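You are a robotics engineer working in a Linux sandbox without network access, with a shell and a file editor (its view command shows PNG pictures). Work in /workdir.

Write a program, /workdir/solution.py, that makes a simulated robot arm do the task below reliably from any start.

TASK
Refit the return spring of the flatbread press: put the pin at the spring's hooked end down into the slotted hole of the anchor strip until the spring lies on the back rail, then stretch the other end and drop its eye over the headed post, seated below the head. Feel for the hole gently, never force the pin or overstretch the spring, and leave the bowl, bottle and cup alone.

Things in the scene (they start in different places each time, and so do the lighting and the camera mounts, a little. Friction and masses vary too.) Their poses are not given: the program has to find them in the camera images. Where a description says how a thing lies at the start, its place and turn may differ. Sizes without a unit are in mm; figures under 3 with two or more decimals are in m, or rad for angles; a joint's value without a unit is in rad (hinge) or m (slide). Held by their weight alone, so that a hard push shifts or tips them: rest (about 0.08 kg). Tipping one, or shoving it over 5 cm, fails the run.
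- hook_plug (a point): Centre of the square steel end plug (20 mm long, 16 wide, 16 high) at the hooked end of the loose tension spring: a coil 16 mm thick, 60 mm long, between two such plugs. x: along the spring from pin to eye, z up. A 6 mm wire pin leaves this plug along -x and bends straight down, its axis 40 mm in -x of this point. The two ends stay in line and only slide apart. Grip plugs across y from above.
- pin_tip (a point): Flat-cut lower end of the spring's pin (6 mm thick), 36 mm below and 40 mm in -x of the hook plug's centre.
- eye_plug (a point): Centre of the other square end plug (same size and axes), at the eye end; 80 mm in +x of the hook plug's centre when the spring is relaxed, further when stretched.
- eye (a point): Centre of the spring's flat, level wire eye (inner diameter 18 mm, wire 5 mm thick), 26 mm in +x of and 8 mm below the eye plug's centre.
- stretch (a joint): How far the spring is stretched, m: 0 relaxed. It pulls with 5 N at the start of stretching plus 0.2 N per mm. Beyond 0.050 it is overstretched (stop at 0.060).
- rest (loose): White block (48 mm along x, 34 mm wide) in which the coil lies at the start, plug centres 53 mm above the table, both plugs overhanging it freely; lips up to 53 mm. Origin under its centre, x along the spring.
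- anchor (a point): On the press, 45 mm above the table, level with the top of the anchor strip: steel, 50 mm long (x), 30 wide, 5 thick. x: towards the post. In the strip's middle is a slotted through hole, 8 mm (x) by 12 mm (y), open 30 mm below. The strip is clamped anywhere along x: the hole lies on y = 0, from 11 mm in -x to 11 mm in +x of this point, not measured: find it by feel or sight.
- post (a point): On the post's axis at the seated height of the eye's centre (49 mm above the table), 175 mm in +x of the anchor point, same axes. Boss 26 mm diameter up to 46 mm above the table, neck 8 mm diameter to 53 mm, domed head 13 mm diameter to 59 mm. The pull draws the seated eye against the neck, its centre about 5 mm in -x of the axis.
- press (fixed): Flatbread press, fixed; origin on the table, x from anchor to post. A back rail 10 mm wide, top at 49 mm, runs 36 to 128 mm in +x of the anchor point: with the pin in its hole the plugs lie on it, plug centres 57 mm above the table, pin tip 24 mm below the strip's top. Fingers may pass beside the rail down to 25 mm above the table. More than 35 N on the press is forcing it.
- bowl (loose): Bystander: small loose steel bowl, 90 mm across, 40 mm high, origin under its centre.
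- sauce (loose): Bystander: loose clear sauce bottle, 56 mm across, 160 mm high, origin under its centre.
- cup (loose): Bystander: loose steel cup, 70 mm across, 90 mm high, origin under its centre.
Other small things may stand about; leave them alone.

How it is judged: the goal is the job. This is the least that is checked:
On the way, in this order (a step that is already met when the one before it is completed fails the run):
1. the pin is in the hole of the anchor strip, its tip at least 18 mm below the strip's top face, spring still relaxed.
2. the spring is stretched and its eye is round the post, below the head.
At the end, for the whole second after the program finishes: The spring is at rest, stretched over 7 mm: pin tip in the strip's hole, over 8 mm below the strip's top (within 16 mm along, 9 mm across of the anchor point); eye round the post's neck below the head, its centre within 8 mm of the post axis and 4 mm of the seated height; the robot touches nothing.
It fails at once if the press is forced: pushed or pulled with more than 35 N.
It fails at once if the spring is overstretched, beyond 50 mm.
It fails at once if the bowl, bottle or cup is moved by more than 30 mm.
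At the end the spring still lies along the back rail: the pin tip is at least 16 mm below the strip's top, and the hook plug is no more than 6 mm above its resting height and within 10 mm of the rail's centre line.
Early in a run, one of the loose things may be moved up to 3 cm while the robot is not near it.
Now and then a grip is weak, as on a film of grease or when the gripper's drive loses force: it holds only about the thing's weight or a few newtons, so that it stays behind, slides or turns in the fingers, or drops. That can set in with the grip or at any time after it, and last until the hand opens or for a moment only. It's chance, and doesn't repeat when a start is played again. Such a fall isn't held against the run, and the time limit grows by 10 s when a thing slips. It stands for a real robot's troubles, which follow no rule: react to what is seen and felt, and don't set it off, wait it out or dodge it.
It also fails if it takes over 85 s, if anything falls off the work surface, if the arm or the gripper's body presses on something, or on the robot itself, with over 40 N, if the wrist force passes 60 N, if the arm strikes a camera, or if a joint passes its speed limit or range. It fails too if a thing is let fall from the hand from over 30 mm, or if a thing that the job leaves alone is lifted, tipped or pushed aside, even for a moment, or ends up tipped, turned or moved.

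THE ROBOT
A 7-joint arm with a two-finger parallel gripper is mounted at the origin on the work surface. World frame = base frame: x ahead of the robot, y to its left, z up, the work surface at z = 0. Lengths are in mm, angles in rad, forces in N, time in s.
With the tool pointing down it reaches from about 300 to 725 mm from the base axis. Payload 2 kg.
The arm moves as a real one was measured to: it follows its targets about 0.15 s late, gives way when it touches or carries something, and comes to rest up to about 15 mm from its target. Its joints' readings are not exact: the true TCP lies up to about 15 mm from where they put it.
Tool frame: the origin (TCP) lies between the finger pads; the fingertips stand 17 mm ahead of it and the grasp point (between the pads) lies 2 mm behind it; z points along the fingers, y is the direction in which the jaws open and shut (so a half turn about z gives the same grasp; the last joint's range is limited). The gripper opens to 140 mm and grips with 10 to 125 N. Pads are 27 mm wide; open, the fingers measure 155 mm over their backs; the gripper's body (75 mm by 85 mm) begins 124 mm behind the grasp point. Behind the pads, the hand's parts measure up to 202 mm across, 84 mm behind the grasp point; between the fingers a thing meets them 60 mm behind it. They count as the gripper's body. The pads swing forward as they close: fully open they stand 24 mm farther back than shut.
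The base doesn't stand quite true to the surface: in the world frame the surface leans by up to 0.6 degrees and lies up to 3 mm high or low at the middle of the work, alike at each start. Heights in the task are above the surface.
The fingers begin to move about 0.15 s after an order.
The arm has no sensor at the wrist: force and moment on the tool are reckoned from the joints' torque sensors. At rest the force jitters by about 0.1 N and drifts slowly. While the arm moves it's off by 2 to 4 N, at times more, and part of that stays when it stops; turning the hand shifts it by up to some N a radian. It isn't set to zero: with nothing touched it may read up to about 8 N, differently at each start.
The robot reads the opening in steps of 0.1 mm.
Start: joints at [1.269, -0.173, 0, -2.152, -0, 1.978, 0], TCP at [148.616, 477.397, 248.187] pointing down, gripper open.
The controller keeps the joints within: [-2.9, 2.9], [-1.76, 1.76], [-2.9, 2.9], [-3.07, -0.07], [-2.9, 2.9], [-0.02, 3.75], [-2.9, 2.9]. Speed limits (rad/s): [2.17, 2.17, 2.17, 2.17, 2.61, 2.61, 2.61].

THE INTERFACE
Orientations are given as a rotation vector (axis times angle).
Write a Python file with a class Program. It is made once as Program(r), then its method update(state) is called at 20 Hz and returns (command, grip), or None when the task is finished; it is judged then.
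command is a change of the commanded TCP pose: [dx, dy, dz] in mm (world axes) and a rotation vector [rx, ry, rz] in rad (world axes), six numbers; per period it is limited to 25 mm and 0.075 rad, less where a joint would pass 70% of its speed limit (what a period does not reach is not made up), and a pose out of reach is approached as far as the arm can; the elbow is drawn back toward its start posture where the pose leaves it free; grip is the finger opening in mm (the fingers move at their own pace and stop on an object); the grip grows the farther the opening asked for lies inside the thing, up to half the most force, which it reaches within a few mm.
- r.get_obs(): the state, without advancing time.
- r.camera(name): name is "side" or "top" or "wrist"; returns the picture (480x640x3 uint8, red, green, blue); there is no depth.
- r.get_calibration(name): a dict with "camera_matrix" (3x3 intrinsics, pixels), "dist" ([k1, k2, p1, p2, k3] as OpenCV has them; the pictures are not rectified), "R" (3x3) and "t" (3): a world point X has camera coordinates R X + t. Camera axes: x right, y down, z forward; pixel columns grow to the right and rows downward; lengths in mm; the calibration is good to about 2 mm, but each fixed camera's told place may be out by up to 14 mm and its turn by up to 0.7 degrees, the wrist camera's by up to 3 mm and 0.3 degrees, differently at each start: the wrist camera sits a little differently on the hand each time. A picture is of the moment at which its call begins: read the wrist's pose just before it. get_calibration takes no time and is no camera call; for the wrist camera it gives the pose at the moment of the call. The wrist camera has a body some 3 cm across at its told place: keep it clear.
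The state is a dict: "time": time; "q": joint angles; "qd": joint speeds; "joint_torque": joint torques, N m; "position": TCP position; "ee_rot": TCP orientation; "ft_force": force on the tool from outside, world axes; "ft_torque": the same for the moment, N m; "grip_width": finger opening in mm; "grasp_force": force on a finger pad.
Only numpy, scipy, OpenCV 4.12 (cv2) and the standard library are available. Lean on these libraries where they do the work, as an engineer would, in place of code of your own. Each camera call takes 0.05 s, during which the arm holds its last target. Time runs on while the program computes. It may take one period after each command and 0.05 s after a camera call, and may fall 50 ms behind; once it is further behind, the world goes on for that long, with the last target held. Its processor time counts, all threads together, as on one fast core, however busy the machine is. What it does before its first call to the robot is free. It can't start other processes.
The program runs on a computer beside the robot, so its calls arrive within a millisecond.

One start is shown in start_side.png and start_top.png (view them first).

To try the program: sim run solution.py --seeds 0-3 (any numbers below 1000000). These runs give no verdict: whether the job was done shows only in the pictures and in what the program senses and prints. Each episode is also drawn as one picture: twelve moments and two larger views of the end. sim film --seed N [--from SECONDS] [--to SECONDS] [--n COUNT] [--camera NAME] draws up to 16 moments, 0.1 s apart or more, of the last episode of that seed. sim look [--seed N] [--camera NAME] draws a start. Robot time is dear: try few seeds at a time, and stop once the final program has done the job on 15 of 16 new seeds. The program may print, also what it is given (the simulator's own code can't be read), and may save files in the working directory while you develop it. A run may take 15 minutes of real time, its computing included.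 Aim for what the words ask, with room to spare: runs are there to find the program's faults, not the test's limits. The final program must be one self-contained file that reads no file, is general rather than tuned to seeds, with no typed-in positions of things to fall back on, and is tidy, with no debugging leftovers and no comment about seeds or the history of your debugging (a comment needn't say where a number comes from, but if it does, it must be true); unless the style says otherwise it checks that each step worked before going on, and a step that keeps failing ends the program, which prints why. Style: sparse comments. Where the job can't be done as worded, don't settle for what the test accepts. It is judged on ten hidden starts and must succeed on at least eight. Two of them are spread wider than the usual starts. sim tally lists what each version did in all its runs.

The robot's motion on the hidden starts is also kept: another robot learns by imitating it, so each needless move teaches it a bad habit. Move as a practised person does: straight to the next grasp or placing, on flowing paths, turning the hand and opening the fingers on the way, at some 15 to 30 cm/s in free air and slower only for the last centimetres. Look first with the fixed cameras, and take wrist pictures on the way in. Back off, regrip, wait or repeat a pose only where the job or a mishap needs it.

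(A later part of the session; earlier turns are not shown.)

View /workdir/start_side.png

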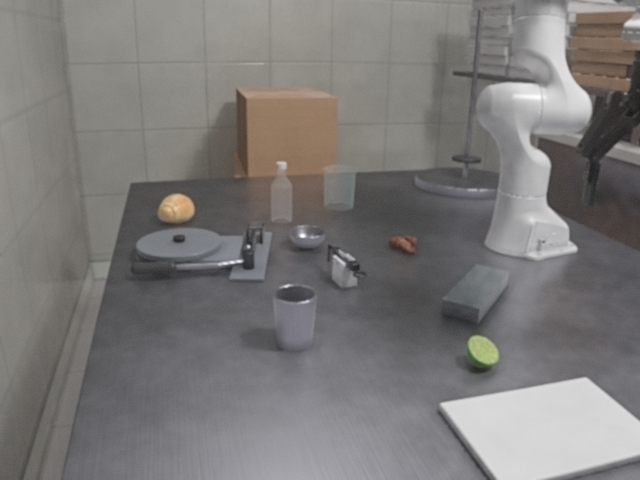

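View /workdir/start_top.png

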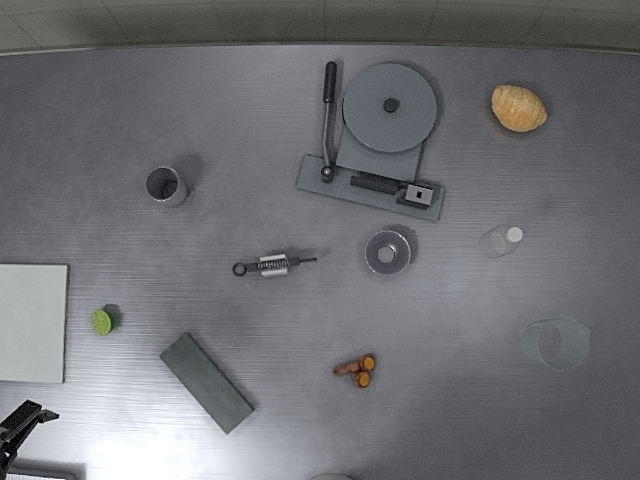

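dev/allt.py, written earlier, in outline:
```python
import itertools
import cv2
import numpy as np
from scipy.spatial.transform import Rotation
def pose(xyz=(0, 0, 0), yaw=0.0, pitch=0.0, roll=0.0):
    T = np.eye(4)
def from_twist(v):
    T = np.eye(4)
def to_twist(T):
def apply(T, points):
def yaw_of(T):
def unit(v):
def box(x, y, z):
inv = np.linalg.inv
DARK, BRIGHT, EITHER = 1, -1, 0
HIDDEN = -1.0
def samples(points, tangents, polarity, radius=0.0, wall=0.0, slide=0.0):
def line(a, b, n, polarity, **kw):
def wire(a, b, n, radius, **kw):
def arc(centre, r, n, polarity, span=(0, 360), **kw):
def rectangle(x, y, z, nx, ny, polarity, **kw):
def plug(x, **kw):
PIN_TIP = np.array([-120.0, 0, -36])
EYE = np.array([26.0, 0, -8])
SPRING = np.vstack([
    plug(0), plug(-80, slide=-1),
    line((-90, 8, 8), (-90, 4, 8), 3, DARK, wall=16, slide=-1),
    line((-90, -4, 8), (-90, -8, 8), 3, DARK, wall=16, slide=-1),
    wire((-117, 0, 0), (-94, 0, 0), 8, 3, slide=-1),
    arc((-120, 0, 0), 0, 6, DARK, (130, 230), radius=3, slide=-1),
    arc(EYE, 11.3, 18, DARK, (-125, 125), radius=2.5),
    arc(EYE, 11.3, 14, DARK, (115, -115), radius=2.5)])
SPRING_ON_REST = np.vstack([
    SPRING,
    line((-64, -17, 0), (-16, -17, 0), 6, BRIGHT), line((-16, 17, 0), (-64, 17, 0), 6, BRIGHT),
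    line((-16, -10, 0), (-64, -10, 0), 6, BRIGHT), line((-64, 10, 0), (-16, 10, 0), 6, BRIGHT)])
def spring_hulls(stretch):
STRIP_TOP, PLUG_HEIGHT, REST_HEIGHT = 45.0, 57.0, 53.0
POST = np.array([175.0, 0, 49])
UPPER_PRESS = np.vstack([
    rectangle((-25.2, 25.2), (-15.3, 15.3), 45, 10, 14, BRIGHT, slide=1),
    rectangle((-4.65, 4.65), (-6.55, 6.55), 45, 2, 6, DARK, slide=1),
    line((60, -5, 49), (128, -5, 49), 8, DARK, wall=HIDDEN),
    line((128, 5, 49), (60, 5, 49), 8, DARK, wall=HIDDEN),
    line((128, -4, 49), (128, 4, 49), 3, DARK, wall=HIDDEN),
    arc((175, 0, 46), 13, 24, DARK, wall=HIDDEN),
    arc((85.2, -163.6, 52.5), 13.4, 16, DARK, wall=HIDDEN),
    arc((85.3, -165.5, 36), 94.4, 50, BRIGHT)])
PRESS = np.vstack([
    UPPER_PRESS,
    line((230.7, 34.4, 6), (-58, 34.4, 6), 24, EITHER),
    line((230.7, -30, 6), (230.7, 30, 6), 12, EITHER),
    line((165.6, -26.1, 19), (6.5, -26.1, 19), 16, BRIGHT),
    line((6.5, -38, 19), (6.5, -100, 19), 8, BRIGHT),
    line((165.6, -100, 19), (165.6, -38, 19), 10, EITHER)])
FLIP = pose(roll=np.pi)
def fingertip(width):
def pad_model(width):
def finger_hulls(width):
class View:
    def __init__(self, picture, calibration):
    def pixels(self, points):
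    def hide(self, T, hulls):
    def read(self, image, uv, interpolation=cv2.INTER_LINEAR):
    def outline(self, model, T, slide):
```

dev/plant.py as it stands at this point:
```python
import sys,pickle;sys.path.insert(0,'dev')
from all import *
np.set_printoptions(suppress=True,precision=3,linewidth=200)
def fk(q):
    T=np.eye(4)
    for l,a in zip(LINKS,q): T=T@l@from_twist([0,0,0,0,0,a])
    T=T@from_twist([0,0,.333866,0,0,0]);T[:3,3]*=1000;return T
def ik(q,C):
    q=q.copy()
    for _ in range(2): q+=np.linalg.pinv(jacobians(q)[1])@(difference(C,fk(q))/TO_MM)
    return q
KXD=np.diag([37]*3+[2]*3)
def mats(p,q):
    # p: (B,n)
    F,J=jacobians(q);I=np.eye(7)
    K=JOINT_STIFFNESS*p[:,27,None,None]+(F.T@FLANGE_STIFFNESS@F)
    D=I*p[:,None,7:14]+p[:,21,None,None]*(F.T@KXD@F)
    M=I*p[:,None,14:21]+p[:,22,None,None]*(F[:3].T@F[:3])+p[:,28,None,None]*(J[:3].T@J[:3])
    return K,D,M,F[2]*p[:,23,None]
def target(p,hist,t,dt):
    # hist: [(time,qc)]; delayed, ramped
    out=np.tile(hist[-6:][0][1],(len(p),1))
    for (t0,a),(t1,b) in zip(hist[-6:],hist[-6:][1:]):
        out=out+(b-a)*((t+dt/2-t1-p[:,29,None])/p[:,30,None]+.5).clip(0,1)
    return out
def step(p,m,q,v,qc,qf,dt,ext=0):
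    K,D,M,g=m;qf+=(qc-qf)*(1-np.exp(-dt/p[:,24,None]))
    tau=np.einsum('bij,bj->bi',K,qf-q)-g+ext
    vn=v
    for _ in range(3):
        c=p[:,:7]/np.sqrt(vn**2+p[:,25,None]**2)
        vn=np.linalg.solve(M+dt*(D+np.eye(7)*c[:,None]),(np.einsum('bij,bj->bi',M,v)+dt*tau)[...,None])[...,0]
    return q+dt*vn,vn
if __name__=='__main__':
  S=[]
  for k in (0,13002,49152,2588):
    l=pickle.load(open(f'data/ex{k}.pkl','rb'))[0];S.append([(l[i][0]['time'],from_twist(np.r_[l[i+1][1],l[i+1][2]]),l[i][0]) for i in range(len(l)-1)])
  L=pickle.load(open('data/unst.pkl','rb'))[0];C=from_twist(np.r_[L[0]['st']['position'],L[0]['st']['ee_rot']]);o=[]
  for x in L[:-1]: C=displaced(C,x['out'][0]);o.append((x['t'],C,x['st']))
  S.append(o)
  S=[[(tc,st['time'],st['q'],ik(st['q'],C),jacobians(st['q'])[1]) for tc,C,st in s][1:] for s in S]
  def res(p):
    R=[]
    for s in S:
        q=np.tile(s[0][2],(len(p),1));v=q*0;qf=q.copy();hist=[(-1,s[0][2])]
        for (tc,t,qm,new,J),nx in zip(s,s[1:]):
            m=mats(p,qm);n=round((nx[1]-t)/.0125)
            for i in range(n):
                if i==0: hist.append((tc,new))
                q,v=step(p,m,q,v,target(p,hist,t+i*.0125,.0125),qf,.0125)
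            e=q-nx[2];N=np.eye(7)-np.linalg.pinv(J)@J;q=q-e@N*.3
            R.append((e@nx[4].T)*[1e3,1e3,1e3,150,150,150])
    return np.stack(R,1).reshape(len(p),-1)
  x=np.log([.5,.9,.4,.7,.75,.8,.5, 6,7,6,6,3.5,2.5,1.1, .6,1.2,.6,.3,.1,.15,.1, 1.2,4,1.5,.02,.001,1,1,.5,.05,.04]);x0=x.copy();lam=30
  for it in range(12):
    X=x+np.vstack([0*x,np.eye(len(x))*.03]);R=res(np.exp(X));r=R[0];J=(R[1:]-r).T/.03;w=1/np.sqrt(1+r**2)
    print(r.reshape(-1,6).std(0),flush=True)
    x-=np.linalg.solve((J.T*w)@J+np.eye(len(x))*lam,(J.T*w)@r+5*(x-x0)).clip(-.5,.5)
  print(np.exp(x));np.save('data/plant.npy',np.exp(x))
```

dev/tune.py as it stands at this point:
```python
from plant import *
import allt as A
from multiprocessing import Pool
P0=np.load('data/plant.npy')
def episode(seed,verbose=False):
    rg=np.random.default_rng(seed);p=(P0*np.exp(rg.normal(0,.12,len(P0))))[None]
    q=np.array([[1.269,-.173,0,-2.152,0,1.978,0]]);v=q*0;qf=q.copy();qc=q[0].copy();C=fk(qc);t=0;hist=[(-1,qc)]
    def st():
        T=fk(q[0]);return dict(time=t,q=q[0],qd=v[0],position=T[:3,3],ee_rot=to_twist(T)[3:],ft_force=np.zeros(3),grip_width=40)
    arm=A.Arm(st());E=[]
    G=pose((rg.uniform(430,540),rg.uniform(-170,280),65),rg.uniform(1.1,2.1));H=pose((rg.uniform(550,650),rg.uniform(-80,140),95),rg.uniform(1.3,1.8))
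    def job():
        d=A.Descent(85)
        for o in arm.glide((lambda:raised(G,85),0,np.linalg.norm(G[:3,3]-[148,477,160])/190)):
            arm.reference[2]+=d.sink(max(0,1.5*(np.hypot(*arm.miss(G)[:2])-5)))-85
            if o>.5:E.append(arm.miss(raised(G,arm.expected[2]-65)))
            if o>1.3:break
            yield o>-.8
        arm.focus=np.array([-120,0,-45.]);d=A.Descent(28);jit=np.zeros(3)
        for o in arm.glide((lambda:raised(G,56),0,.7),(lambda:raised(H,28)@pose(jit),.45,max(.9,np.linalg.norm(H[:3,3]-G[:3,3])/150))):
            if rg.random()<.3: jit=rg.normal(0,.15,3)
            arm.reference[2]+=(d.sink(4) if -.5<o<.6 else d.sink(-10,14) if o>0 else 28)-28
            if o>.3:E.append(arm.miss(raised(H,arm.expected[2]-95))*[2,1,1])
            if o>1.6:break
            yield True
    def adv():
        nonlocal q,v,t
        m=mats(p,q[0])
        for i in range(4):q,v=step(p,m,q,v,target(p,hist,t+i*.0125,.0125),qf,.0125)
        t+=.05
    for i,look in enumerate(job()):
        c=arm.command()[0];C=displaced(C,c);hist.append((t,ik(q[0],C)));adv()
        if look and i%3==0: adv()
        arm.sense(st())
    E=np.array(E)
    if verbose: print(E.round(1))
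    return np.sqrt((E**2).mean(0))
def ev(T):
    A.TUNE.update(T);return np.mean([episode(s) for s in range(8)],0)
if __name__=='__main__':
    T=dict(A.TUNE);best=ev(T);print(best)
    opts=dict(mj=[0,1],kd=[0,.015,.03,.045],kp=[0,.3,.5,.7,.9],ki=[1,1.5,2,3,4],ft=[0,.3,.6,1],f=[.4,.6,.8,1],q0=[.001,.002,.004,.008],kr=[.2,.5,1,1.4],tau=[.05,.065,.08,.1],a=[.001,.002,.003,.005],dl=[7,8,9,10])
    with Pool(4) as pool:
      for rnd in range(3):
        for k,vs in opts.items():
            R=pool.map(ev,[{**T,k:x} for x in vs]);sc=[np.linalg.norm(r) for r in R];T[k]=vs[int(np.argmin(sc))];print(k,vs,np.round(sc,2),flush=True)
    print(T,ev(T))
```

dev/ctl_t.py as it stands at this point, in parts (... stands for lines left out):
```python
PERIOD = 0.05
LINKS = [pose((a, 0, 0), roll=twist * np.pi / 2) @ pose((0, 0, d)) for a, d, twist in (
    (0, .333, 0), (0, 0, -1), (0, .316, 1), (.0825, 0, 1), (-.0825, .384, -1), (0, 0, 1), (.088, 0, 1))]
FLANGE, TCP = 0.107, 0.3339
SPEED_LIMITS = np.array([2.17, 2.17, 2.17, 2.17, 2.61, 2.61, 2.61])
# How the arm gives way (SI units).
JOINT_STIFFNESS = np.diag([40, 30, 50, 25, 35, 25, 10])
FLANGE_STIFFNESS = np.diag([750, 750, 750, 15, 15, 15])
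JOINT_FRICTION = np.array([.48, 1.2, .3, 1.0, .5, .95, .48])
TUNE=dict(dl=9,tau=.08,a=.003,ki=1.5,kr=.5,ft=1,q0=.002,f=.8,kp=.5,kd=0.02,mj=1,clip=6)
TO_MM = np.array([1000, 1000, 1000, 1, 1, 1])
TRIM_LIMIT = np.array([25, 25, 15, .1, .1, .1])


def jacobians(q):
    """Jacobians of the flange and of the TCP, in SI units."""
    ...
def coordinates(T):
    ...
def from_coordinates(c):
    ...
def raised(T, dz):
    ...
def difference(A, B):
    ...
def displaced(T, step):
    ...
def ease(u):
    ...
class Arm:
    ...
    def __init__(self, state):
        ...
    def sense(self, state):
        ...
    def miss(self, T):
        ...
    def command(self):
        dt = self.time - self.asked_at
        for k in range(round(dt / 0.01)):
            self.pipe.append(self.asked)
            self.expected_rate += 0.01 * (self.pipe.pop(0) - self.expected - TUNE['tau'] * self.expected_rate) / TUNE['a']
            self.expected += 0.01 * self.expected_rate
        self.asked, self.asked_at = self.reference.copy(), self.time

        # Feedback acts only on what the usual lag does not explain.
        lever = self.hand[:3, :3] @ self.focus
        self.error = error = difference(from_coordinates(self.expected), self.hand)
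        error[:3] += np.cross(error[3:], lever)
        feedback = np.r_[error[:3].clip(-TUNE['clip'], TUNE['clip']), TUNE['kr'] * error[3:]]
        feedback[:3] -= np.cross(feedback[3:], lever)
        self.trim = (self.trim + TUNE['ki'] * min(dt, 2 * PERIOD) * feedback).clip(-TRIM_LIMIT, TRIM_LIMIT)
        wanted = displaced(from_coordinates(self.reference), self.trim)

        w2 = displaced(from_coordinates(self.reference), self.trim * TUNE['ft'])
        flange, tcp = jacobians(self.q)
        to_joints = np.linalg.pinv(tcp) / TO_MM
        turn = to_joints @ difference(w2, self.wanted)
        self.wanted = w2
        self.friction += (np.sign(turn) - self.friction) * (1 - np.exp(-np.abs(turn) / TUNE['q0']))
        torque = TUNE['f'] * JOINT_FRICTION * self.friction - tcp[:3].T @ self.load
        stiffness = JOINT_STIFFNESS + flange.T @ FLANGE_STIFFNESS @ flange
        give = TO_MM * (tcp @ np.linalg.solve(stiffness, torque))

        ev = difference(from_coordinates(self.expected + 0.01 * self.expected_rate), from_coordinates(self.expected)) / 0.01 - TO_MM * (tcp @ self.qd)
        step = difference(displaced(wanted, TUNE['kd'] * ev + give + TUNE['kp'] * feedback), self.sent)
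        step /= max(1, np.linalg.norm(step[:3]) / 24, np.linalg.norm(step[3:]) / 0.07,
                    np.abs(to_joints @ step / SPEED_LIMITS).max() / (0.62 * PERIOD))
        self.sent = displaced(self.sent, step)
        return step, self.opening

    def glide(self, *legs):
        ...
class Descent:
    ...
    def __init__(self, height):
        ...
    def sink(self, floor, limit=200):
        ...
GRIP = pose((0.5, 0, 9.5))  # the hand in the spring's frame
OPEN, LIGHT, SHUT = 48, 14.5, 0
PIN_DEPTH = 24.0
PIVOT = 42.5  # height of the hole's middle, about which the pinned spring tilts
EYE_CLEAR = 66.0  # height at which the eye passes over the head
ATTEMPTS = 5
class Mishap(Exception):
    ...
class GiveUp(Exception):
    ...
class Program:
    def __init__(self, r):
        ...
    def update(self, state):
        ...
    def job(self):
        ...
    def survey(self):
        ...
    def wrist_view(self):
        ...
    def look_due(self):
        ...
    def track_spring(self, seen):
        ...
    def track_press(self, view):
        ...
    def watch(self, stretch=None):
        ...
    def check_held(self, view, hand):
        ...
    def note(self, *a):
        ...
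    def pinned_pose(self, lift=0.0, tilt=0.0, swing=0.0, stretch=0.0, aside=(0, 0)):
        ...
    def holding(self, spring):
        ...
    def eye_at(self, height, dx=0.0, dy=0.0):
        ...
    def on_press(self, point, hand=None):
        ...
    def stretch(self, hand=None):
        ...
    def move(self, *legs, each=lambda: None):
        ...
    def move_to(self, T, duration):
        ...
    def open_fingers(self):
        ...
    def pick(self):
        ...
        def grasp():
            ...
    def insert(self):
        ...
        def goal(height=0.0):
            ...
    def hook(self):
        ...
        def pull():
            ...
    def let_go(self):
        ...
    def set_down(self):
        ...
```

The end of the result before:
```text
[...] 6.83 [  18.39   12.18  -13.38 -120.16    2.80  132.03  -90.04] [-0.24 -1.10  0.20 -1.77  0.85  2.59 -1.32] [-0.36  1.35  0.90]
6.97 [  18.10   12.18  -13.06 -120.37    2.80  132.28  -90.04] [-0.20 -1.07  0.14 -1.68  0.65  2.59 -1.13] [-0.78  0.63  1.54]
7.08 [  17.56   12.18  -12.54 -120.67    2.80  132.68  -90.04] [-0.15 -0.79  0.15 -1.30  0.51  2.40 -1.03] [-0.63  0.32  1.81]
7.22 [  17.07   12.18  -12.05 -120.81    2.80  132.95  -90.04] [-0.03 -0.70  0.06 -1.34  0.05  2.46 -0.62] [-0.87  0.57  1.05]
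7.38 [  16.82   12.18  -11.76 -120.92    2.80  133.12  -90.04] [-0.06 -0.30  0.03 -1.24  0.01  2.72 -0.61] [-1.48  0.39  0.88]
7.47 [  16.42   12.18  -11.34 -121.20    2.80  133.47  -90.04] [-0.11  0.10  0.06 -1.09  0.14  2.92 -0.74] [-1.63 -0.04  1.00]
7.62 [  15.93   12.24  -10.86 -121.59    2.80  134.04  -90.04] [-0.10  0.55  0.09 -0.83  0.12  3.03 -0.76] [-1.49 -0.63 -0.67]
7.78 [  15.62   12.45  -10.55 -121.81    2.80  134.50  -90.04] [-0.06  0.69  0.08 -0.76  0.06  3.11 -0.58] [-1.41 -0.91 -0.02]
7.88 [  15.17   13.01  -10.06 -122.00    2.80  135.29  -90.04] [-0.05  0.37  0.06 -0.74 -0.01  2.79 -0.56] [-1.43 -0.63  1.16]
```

```bash
cd /workdir; python3 dev/show.py 31206 n 0 5; python3 dev/show.py 31206 l 4.2 5.2;python3 dev/show.py 2588 n 0 5; python3 dev/show.py 2588 l 4.1 5.2; python3 dev/show.py 2588 i 0 0 7,8,9
```

View /tmp/z.png

```text
2 2.83 pick spring [453.90 -74.26  48.87  74.65  -0.00  -0.00] 0.0 0.84
3 3.02 pick spring [449.82 -74.49  59.15  74.64  -0.00  -0.00] 0.0 0.92
4 3.23 pick spring [449.30 -75.46  58.71  74.65  -0.00  -0.00] 0.0 0.84
5 3.42 pick spring [448.42 -75.87  57.93  74.71  -0.00  -0.01] -0.0 0.89
6 3.62 pick spring [447.86 -75.16  57.30  74.77  -0.00  -0.01] -0.0 0.95
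7 3.83 pick spring [447.32 -74.42  57.14  74.86  -0.00  -0.01] 0.0 0.99
8 4.03 pick spring [446.86 -73.53  57.35  74.92  -0.00  -0.01] 0.0 0.94
9 4.22 pick spring [446.75 -73.06  57.47  74.96   0.00  -0.01] 0.0 0.96
10 4.42 pick spring [446.59 -72.76  57.61  75.01   0.00  -0.01] 0.0 0.95
4.28 pick e [-0.5 -0.1  1.7 -0.2 -0.1 -0.3] b [-0.2 -3.4 -0.4 -0.3 -0.1  0.2] F [-0.1  1.0 -0.9] My-0.04 w48.0 g0 
4.33 pick e [ 0.9  0.3  1.7 -0.2 -0.1 -0.2] b [-0.1 -3.4 -0.2 -0.3 -0.1  0.1] F [-0.4  1.6 -0.2] My0.08 w48.0 g0 
4.38 pick e [ 2.2  0.7  2.0 -0.2 -0.2 -0.2] b [ 0.2 -3.3  0.1 -0.3 -0.1  0.1] F [-0.3  1.4 -1.4] My0.10 w48.0 g0 
4.47 pick e [ 2.3  1.1  1.7 -0.2 -0.2 -0.2] b [ 0.9 -2.9  0.6 -0.3 -0.1  0.1] F [-1.0  1.4 -2.0] My0.13 w48.0 g0 
4.53 pick e [ 1.2  0.8  1.4 -0.2 -0.2 -0.4] b [ 1.1 -2.8  0.8 -0.3 -0.2  0.1] F [-1.3  0.7 -0.8] My-0.06 w48.0 g0 
4.58 pick e [-0.0  0.7  1.2 -0.2 -0.3 -0.5] b [ 1.0 -2.7  1.0 -0.4 -0.2  0.0] F [-0.7  0.7  0.0] My-0.01 w48.0 g0 
4.62 close e [-0.8  0.7  1.1 -0.2 -0.3 -0.6] b [ 0.9 -2.6  1.2 -0.4 -0.2 -0.0] F [-1.7  0.5 -0.5] My-0.09 w48.0 g0 
4.67 close e [-1.1  0.7  1.0 -0.1 -0.3 -0.6] b [ 0.8 -2.5  1.3 -0.4 -0.2 -0.1] F [-2.0  0.2 -0.8] My-0.14 w48.0 g0 
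4.72 close e [-0.7  0.7  0.8 -0.1 -0.3 -0.6] b [ 0.6 -2.4  1.4 -0.4 -0.2 -0.1] F [-1.9 -0.2 -0.6] My-0.10 w48.0 g0 
4.78 close e [ 0.2  0.6  0.6 -0.1 -0.3 -0.5] b [ 0.7 -2.3  1.5 -0.4 -0.3 -0.2] F [-1.4  1.0 -0.8] My-0.08 w48.0 g0 
4.83 close e [ 1.2  0.5  0.4 -0.1 -0.3 -0.3] b [ 0.9 -2.3  1.6 -0.4 -0.3 -0.2] F [-0.4  0.9 -1.8] My-0.05 w38.1 g0 
4.88 close e [ 2.0  0.4  0.1 -0.1 -0.3 -0.2] b [ 1.2 -2.2  1.6 -0.4 -0.3 -0.2] F [-0.9  0.1 -0.5] My0.07 w25.6 g0 
4.92 close e [ 2.3  0.3 -0.1 -0.0 -0.3 -0.2] b [ 1.5 -2.2  1.6 -0.4 -0.3 -0.2] F [-0.3  2.3  4.0] My-0.04 w13.8 g35 
4.97 close e [ 1.9  0.5 -0.8  0.0 -0.2 -0.2] b [ 1.8 -2.1  1.4 -0.4 -0.3 -0.2] F [-1.1  1.0 -2.2] My-0.08 w12.3 g62 
5.03 carry e [ 1.3  0.4 -1.1  0.0 -0.2 -0.2] b [ 2.0 -2.1  1.3 -0.4 -0.4 -0.2] F [-1.7  1.1 -1.7] My0.00 w12.3 g62 tip[-162.8  195.2  -26.3] eye[-200.3  135.6   -2.2] p-0.0
5.12 carry e [-0.4 -0.2 -0.8 -0.0 -0.1 -0.2] b [ 1.8 -2.2  1.1 -0.4 -0.4 -0.3] F [-1.3  0.6 -1.9] My0.25 w12.3 g63 tip[-161.0  195.1  -26.5] eye[-198.6  135.4   -2.3] p-0.1
5.17 carry e [-0.8 -0.4 -0.6 -0.0 -0.1 -0.2] b [ 1.7 -2.3  1.0 -0.4 -0.4 -0.3] F [-1.3  1.2 -2.0] My0.02 w12.3 g62 tip[-160.5  195.1  -26.6] eye[-198.2  135.3   -2.2] p-0.2
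2 3.04 pick spring [525.50 -42.76  53.54 125.63  -0.01  -0.01] 0.0 0.86
3 3.24 pick spring [524.51 -44.29  58.05 125.35  -0.01  -0.01] 0.0 0.84
4 3.44 pick spring [523.95 -44.44  57.67 125.31  -0.01  -0.01] 0.0 0.86
5 3.64 pick spring [523.03 -44.61  57.27 125.35  -0.01  -0.01] 0.0 0.88
6 3.84 pick spring [522.58 -43.96  57.00 125.41  -0.00  -0.01] 0.0 0.99
7 4.04 pick spring [522.23 -43.31  57.05 125.49  -0.00  -0.01] 0.0 0.97
8 4.24 pick spring [522.07 -42.96  57.02 125.49  -0.00  -0.01] 0.0 0.98
9 4.89 carry held [ 0.87 -0.02 -8.03 -0.28  0.75  0.00] -0.0 0.97
9 4.89 carry press [645.72 -18.23   4.52  86.40   0.20   0.21] 10.8 0.93
4.14 pick e [ 2.6 -0.4  1.5 -0.6 -0.1 -0.8] b [-2.6 -3.9 -0.4 -0.3  0.2  0.8] F [ 3.7  1.9  1.3] My-0.31 w48.0 g0 
4.19 pick e [ 2.2 -0.5  1.7 -0.6 -0.0 -0.8] b [-2.4 -3.9 -0.3 -0.3  0.2  0.8] F [ 3.6  1.1  0.4] My-0.43 w48.0 g0 
4.29 pick e [ 0.9  0.1  0.8 -0.5  0.0 -0.7] b [-2.3 -3.9 -0.1 -0.4  0.2  0.7] F [ 3.7  2.2  1.1] My-0.29 w48.0 g0 
4.34 pick e [ 0.1  0.4  1.0 -0.4  0.0 -0.7] b [-2.3 -3.9 -0.0 -0.4  0.2  0.7] F [ 4.4  1.6  0.7] My-0.48 w48.0 g0 
4.39 pick e [-0.4  0.5  1.7 -0.4  0.0 -0.7] b [-2.3 -3.8  0.2 -0.4  0.2  0.6] F [ 4.6  2.2 -0.6] My-0.63 w48.0 g0 
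4.44 close e [-0.2  0.5  2.0 -0.4 -0.0 -0.7] b [-2.4 -3.7  0.5 -0.4  0.2  0.6] F [ 3.5  2.4  0.5] My-0.34 w48.0 g0 
4.49 close e [ 0.4  0.3  2.2 -0.4 -0.0 -0.7] b [-2.3 -3.7  0.8 -0.5  0.2  0.5] F [ 2.9  1.7 -1.0] My-0.40 w48.0 g0 
4.54 close e [ 0.9  0.2  2.2 -0.4 -0.0 -0.6] b [-2.2 -3.7  1.1 -0.5  0.2  0.5] F [ 3.7  2.0  1.2] My-0.35 w48.0 g0 
4.59 close e [ 1.2  0.0  2.2 -0.3  0.0 -0.5] b [-2.0 -3.7  1.5 -0.5  0.2  0.4] F [ 3.3  2.7  1.6] My-0.25 w48.0 g0 
4.64 close e [ 1.3 -0.1  2.1 -0.3  0.1 -0.5] b [-1.8 -3.7  1.8 -0.5  0.2  0.4] F [ 3.6  2.6  0.7] My-0.39 w38.1 g0 
4.69 close e [ 1.1  0.2  1.9 -0.2  0.1 -0.5] b [-1.6 -3.7  2.1 -0.6  0.2  0.3] F [ 3.8  2.8  0.1] My-0.49 w25.6 g0 
4.74 close e [ 0.7  0.8  1.4 -0.1  0.2 -0.5] b [-1.5 -3.5  2.3 -0.6  0.2  0.3] F [ 5.1  4.1  3.6] My-0.69 w13.8 g37 
4.79 close e [ 0.2  1.6  0.7  0.0  0.2 -0.5] b [-1.5 -3.3  2.4 -0.6  0.2  0.3] F [ 3.6  2.5 -0.2] My-0.40 w12.5 g63 
4.84 carry e [-0.8  2.9  1.1  0.1  0.3 -0.4] b [-1.6 -2.9  2.5 -0.5  0.2  0.2] F [ 4.8  1.2 -1.4] My-0.75 w12.5 g63 tip[-134.1   43.0  -24.3] eye[-187.0  136.7   -0.4] p0.0
4.94 carry e [-1.7  2.0  1.8  0.0  0.4 -0.4] b [-2.0 -2.5  2.9 -0.5  0.3  0.2] F [ 4.3  2.0 -0.0] My-0.73 w12.5 g63 tip[-134.5   45.3  -29.7] eye[-186.1  138.3   -5.5] p-0.1
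5.04 down e [-0.8  1.1  1.7 -0.0  0.3 -0.3] b [-2.2 -2.3  3.3 -0.5  0.3  0.1] F [ 4.6  1.8 -1.5] My-0.61 w12.5 g63 tip[-135.7   45.4  -29.3] eye[-187.3  138.3   -5.3] p-0.0
5.14 down e [ 0.4  0.4  1.6  0.0  0.2 -0.3] b [-2.1 -2.2  3.7 -0.5  0.4  0.1] F [ 4.4  2.6 -1.9] My-0.67 w12.5 g63 tip[-137.0   45.2  -28.5] eye[-188.5  138.0   -4.6] p0.0
```

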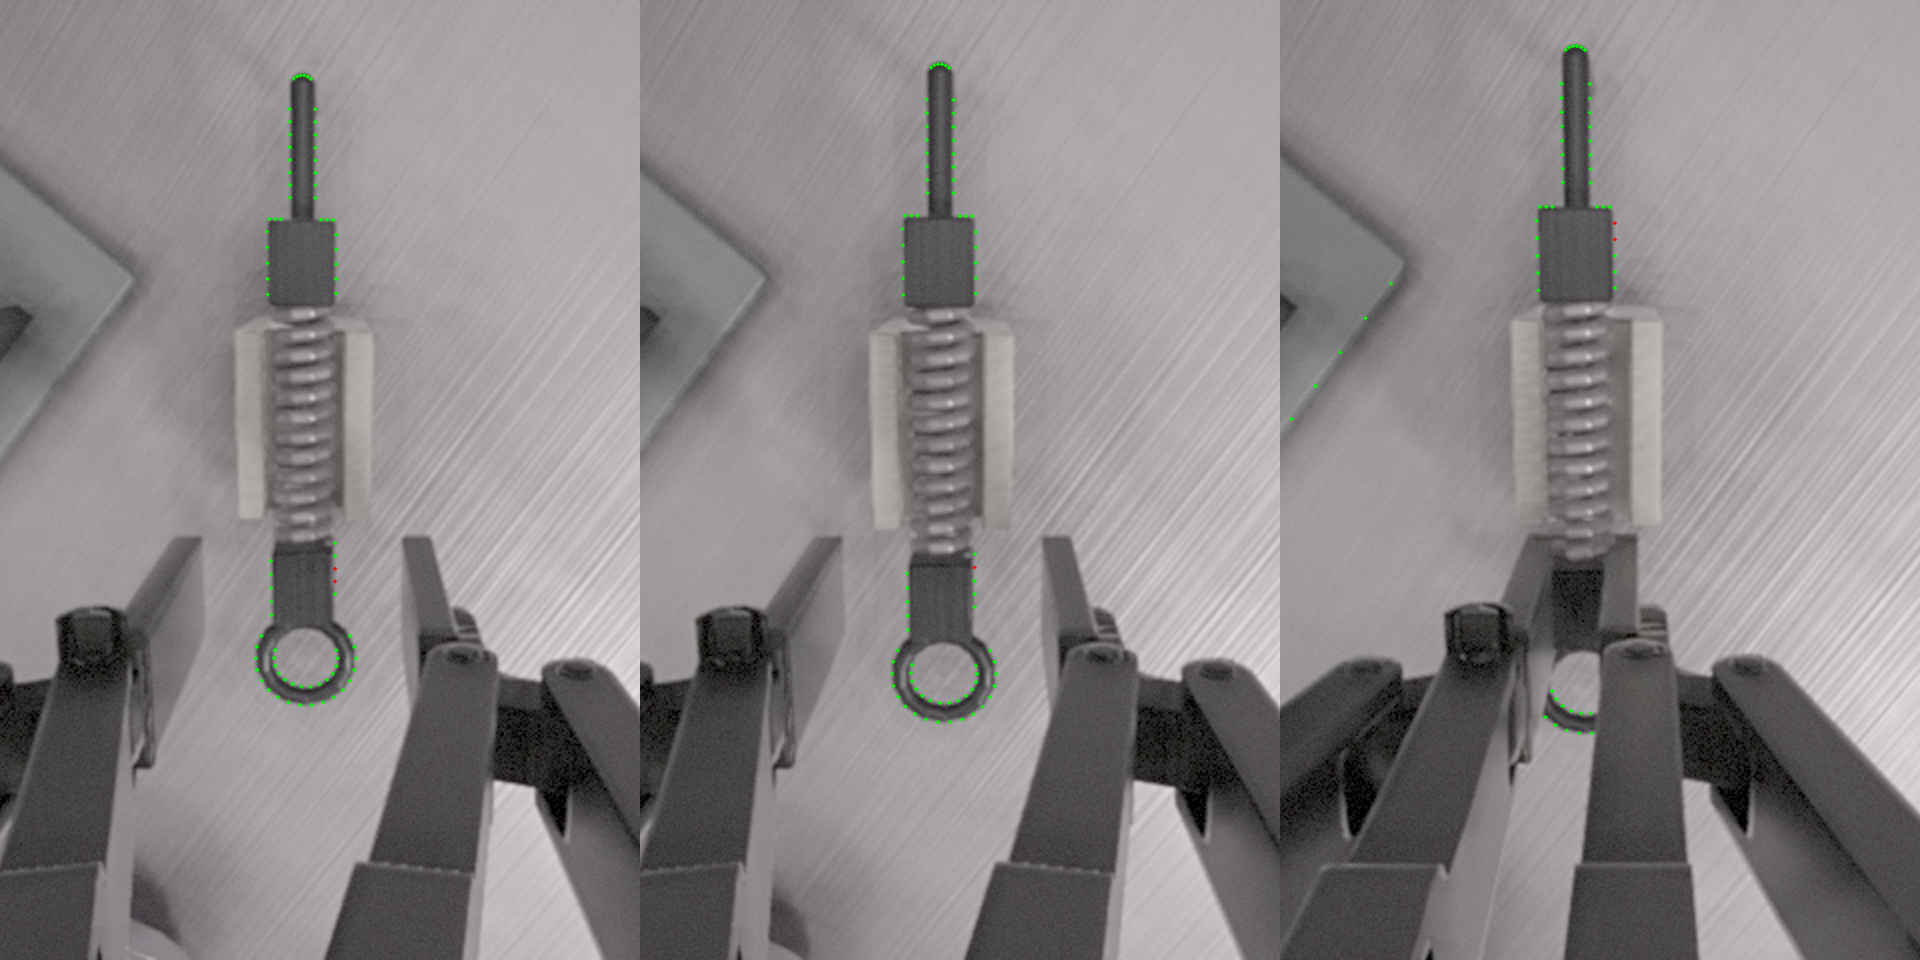

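```bash
cd /workdir; mkdir -p data/k; cp data/r*.pkl data/k/; cat > dev/nul.py <<'E'
from plant import *
Q0=np.array([1.269,-.173,0,-2.152,0,1.978,0])
def nxt(q,C,k,cap=9):
    J=jacobians(q)[1];d=(np.eye(7)-np.linalg.pinv(J)@J)@(Q0-q)*k
    return ik(q+d/max(1,np.abs(d).max()/cap),C)
def load(f,tmax=99):
    L=pickle.load(open(f,'rb'))[0];C=from_twist(np.r_[L[0]['st']['position'],L[0]['st']['ee_rot']]);o=[]
    for x in L[:-1]:
        if x['t']>tmax or x['phase'] in('stretch',):break
        C=displaced(C,x['out'][0]);o.append((x['t'],C,x['st']))
    return o
if __name__=='__main__':
  S=[load(f'data/k/r{k}.pkl') for k in (1863,31206,8037)]
  for k in (.005,.01,.015,.02,.03,.05):
    E=[]
    for s in S:
        q=s[0][2]['q'];Q=[]
        for t,C,st in s: q=nxt(q,C,k);Q.append(q)
        E.append(np.degrees(np.array(Q)[:-4,2]-np.array([x[2]['q'][2] for x in s])[4:]))
    print(k,[(e.mean().round(2),e.std().round(2)) for e in E])
E
python3 dev/nul.py
```

```text
0.005 [(np.float64(-18.71), np.float64(13.43)), (np.float64(-24.07), np.float64(18.65)), (np.float64(-4.87), np.float64(4.1))]
0.01 [(np.float64(-17.7), np.float64(12.4)), (np.float64(-23.1), np.float64(17.66)), (np.float64(-4.54), np.float64(3.72))]
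0.015 [(np.float64(-16.83), np.float64(11.57)), (np.float64(-22.25), np.float64(16.81)), (np.float64(-4.25), np.float64(3.39))]
0.02 [(np.float64(-16.08), np.float64(10.91)), (np.float64(-21.5), np.float64(16.1)), (np.float64(-3.99), np.float64(3.1))]
0.03 [(np.float64(-14.89), np.float64(9.93)), (np.float64(-20.27), np.float64(14.97)), (np.float64(-3.55), np.float64(2.64))]
0.05 [(np.float64(-13.3), np.float64(8.75)), (np.float64(-18.61), np.float64(13.53)), (np.float64(-2.91), np.float64(2.01))]
```

```bash
cd /workdir; sed -i 's/@(Q0-q)\*k/@((Q0-q)*MASK)*k/;s/^def nxt/MASK=np.array([0,0,1,0,0,0,0])\ndef nxt/;s/(.005,.01,.015,.02,.03,.05)/(.015,.02,.025,.03,.04,.05,.07)/' dev/nul.py; python3 dev/nul.py;  sed 's/\[0,0,1,0,0,0,0\]/[0,1,1,1,1,1,0]/' dev/nul.py > dev/nul2.py; python3 dev/nul2.py
```

```text
0.015 [(np.float64(-9.89), np.float64(6.67)), (np.float64(-12.65), np.float64(9.04)), (np.float64(-2.74), np.float64(2.3))]
0.02 [(np.float64(-7.29), np.float64(4.73)), (np.float64(-9.47), np.float64(6.54)), (np.float64(-2.01), np.float64(1.68))]
0.025 [(np.float64(-5.03), np.float64(3.11)), (np.float64(-6.73), np.float64(4.47)), (np.float64(-1.34), np.float64(1.11))]
0.03 [(np.float64(-3.04), np.float64(1.78)), (np.float64(-4.37), np.float64(2.78)), (np.float64(-0.71), np.float64(0.59))]
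0.04 [(np.float64(0.21), np.float64(0.77)), (np.float64(-0.57), np.float64(0.83)), (np.float64(0.43), np.float64(0.4))]
0.05 [(np.float64(2.74), np.float64(2.16)), (np.float64(2.32), np.float64(2.19)), (np.float64(1.42), np.float64(1.16))]
0.07 [(np.float64(6.29), np.float64(4.22)), (np.float64(6.28), np.float64(4.73)), (np.float64(3.06), np.float64(2.38))]
0.015 [(np.float64(-8.53), np.float64(5.86)), (np.float64(-10.57), np.float64(7.75)), (np.float64(-2.5), np.float64(2.03))]
0.02 [(np.float64(-5.77), np.float64(3.87)), (np.float64(-7.19), np.float64(5.2)), (np.float64(-1.73), np.float64(1.36))]
0.025 [(np.float64(-3.4), np.float64(2.24)), (np.float64(-4.36), np.float64(3.14)), (np.float64(-1.01), np.float64(0.75))]
0.03 [(np.float64(-1.37), np.float64(0.89)), (np.float64(-1.98), np.float64(1.5)), (np.float64(-0.35), np.float64(0.26))]
0.04 [(np.float64(1.9), np.float64(1.24)), (np.float64(1.78), np.float64(1.34)), (np.float64(0.83), np.float64(0.81))]
0.05 [(np.float64(4.37), np.float64(2.75)), (np.float64(4.56), np.float64(3.13)), (np.float64(1.85), np.float64(1.6))]
0.07 [(np.float64(7.75), np.float64(4.74)), (np.float64(8.25), np.float64(5.59)), (np.float64(3.5), np.float64(2.79))]
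```

```bash
cd /workdir; python3 - <<'E'
s=open('dev/plant.py').read()
a=s.index("  L=pickle.load(open('data/unst.pkl'");b=s.index("  def res(p)")
s=s[:a]+'''  from nul import load,nxt
  S+=[load('data/unst.pkl',6)]+[load(f'data/k/r{k}.pkl',7.4) for k in (1863,31206,8037,30096,16507,2588,21483)]
  S2=[]
  for s in S:
    q=s[0][2]['q'];o=[]
    for i,(tc,C,st) in enumerate(s):
        q=nxt(q,C,.039);J=jacobians(q)[1];q=ik(q+.05*(np.eye(7)-np.linalg.pinv(J)@J)@(s[min(i+4,len(s)-1)][2]['q']-q),C)
        o.append((tc,st['time'],st['q'],q,jacobians(st['q'])[1]))
    S2.append(o[1:])
  S=S2
'''+s[b:]
s=s.replace("q=q-e@N*.3","q=q-e@N*.02").replace("x=np.log([","x=np.log(np.load('data/plant.npy')) if 1 else np.log([")
open('dev/plant.py','w').write(s)
s=open('dev/tune.py').read()
s=s.replace("hist.append((t,ik(q[0],C)))","hist.append((t,nxt(hist[-1][1],C,.039)))").replace("import allt as A","import allt as A\nfrom nul import nxt").replace("rg.normal(0,.12,","rg.normal(0,.06,")
s=s.replace("if o>.5:E.append(arm.miss(raised(G,arm.expected[2]-65)))","if o>.6:E.append(arm.miss(raised(G,arm.expected[2]-65))*[1,.7,.7])").replace("*[2,1,1]","*[2,.5,.5]").replace("if o>.3:","if o>.4:")
s=s.replace("opts=dict(mj=[0,1],","opts=dict(nl=[0,.02,.04,.06],dec=[0,.03,.1,.2],ks=[1,1.5,2,3,4],").replace("range(8)],0","range(10)],0")
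open('dev/tune.py','w').write(s)
s=open('dev/ctl_t.py').read()
s=s.replace("TUNE=dict(","TUNE=dict(nl=.04,dec=0,ks=2,").replace("        self.wanted = w2\n","        self.wanted = w2\n        turn -= TUNE['nl']*self.q[2]*(np.eye(7)-np.linalg.pinv(tcp)@tcp)[2]\n        self.friction*=1-TUNE['dec']\n")
s=s.replace("TUNE['ki'] * min","np.interp(np.linalg.norm(self.expected_rate[:3]),(20,60),(TUNE['ks'],TUNE['ki'])) * min")
open('dev/ctl_t.py','w').write(s)
E
cat dev/vis.py dev/ctl_t.py > dev/allt.py; export OMP_NUM_THREADS=1 OPENBLAS_NUM_THREADS=1; python3 dev/plant.py | tail -4; python3 dev/tune.py | (head -1; tail -14)
```

```text
[0.792 0.622 0.719 0.345 0.39  0.223]
[0.792 0.622 0.718 0.345 0.391 0.223]
[0.786 0.624 0.722 0.344 0.389 0.224]
[0.699 1.246 0.42  1.031 0.855 1.033 0.52  5.203 7.203 6.361 6.268 3.321 1.801 1.017 0.35  0.956 0.337 0.021 0.016 0.024 0.027 1.026 4.264 1.734 0.012 0.    1.    1.134 0.024 0.092 0.02 ]
[1.686 0.602 0.416]
nl [0, 0.02, 0.04, 0.06] [1.35 1.13 1.16 1.21]
dec [0, 0.03, 0.1, 0.2] [1.13 1.13 1.16 1.19]
ks [1, 1.5, 2, 3, 4] [3.   2.36 1.95 1.43 1.13]
kd [0, 0.015, 0.03, 0.045] [1.34 1.19 1.14 1.13]
kp [0, 0.3, 0.5, 0.7, 0.9] [1.22 1.13 1.2  2.36 8.74]
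ki [1, 1.5, 2, 3, 4] [1.15 1.13 1.13 1.15 1.17]
ft [0, 0.3, 0.6, 1] [1.56 1.32 1.21 1.13]
f [0.4, 0.6, 0.8, 1] [1.69 1.49 1.28 1.13]
q0 [0.001, 0.002, 0.004, 0.008] [1.13 1.26 1.44 1.62]
kr [0.2, 0.5, 1, 1.4] [1.13 1.13 1.28 1.44]
tau [0.05, 0.065, 0.08, 0.1] [1.22 1.19 1.15 1.13]
a [0.001, 0.002, 0.003, 0.005] [1.15 1.14 1.14 1.13]
dl [7, 8, 9, 10] [1.19 1.15 1.14 1.13]
{'nl': 0.02, 'dec': 0, 'ks': 4, 'dl': 10, 'tau': 0.1, 'a': 0.005, 'ki': 1.5, 'kr': 0.2, 'ft': 1, 'q0': 0.001, 'f': 1, 'kp': 0.3, 'kd': 0.045, 'mj': 1, 'clip': 6} [0.997 0.343 0.397]
```

```bash
cd /workdir; sed -i 's/\[.48, 1.2, .3, 1.0, .5, .95, .48\]/[.7, 1.25, .42, 1.03, .86, 1.03, .52]/' dev/ctl_t.py; sed -i 's/ks=\[1,1.5,2,3,4\]/ks=[2,3,4,5,6]/;s/f=\[.4,.6,.8,1\]/f=[.7,.8,.9,1]/;s/q0=\[.001,.002,.004,.008\]/q0=[.0005,.001,.002]/;s/kp=\[0,.3,.5,.7,.9\]/kp=[0,.15,.3,.45]/;s/kr=\[.2,.5,1,1.4\]/kr=[.1,.2,.35,.5]/' dev/tune.py; cat dev/vis.py dev/ctl_t.py > dev/allt.py; export OMP_NUM_THREADS=1 OPENBLAS_NUM_THREADS=1; python3 dev/tune.py | (head -1; tail -14)
```

```text
[0.897 0.498 0.36 ]
nl [0, 0.02, 0.04, 0.06] [2.22 0.67 0.65 0.72]
dec [0, 0.03, 0.1, 0.2] [0.65 0.65 0.66 0.68]
ks [2, 3, 4, 5, 6] [0.69 0.65 0.74 0.86 1.08]
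kd [0, 0.015, 0.03, 0.045] [0.9  0.74 0.65 0.67]
kp [0, 0.15, 0.3, 0.45] [0.91 0.74 0.66 0.65]
ki [1, 1.5, 2, 3, 4] [0.65 0.65 0.66 0.69 0.72]
ft [0, 0.3, 0.6, 1] [1.15 0.78 0.7  0.65]
f [0.7, 0.8, 0.9, 1] [1.04 0.82 0.65 0.67]
q0 [0.0005, 0.001, 0.002] [0.65 0.72 0.84]
kr [0.1, 0.2, 0.35, 0.5] [0.73 0.72 0.68 0.65]
tau [0.05, 0.065, 0.08, 0.1] [0.75 0.7  0.65 0.74]
a [0.001, 0.002, 0.003, 0.005] [0.67 0.65 0.65 0.65]
dl [7, 8, 9, 10] [0.66 0.65 0.66 0.7 ]
{'nl': 0.04, 'dec': 0.03, 'ks': 3, 'dl': 8, 'tau': 0.08, 'a': 0.003, 'ki': 1, 'kr': 0.5, 'ft': 1, 'q0': 0.0005, 'f': 0.9, 'kp': 0.45, 'kd': 0.03, 'mj': 1, 'clip': 6} [0.482 0.317 0.294]
```

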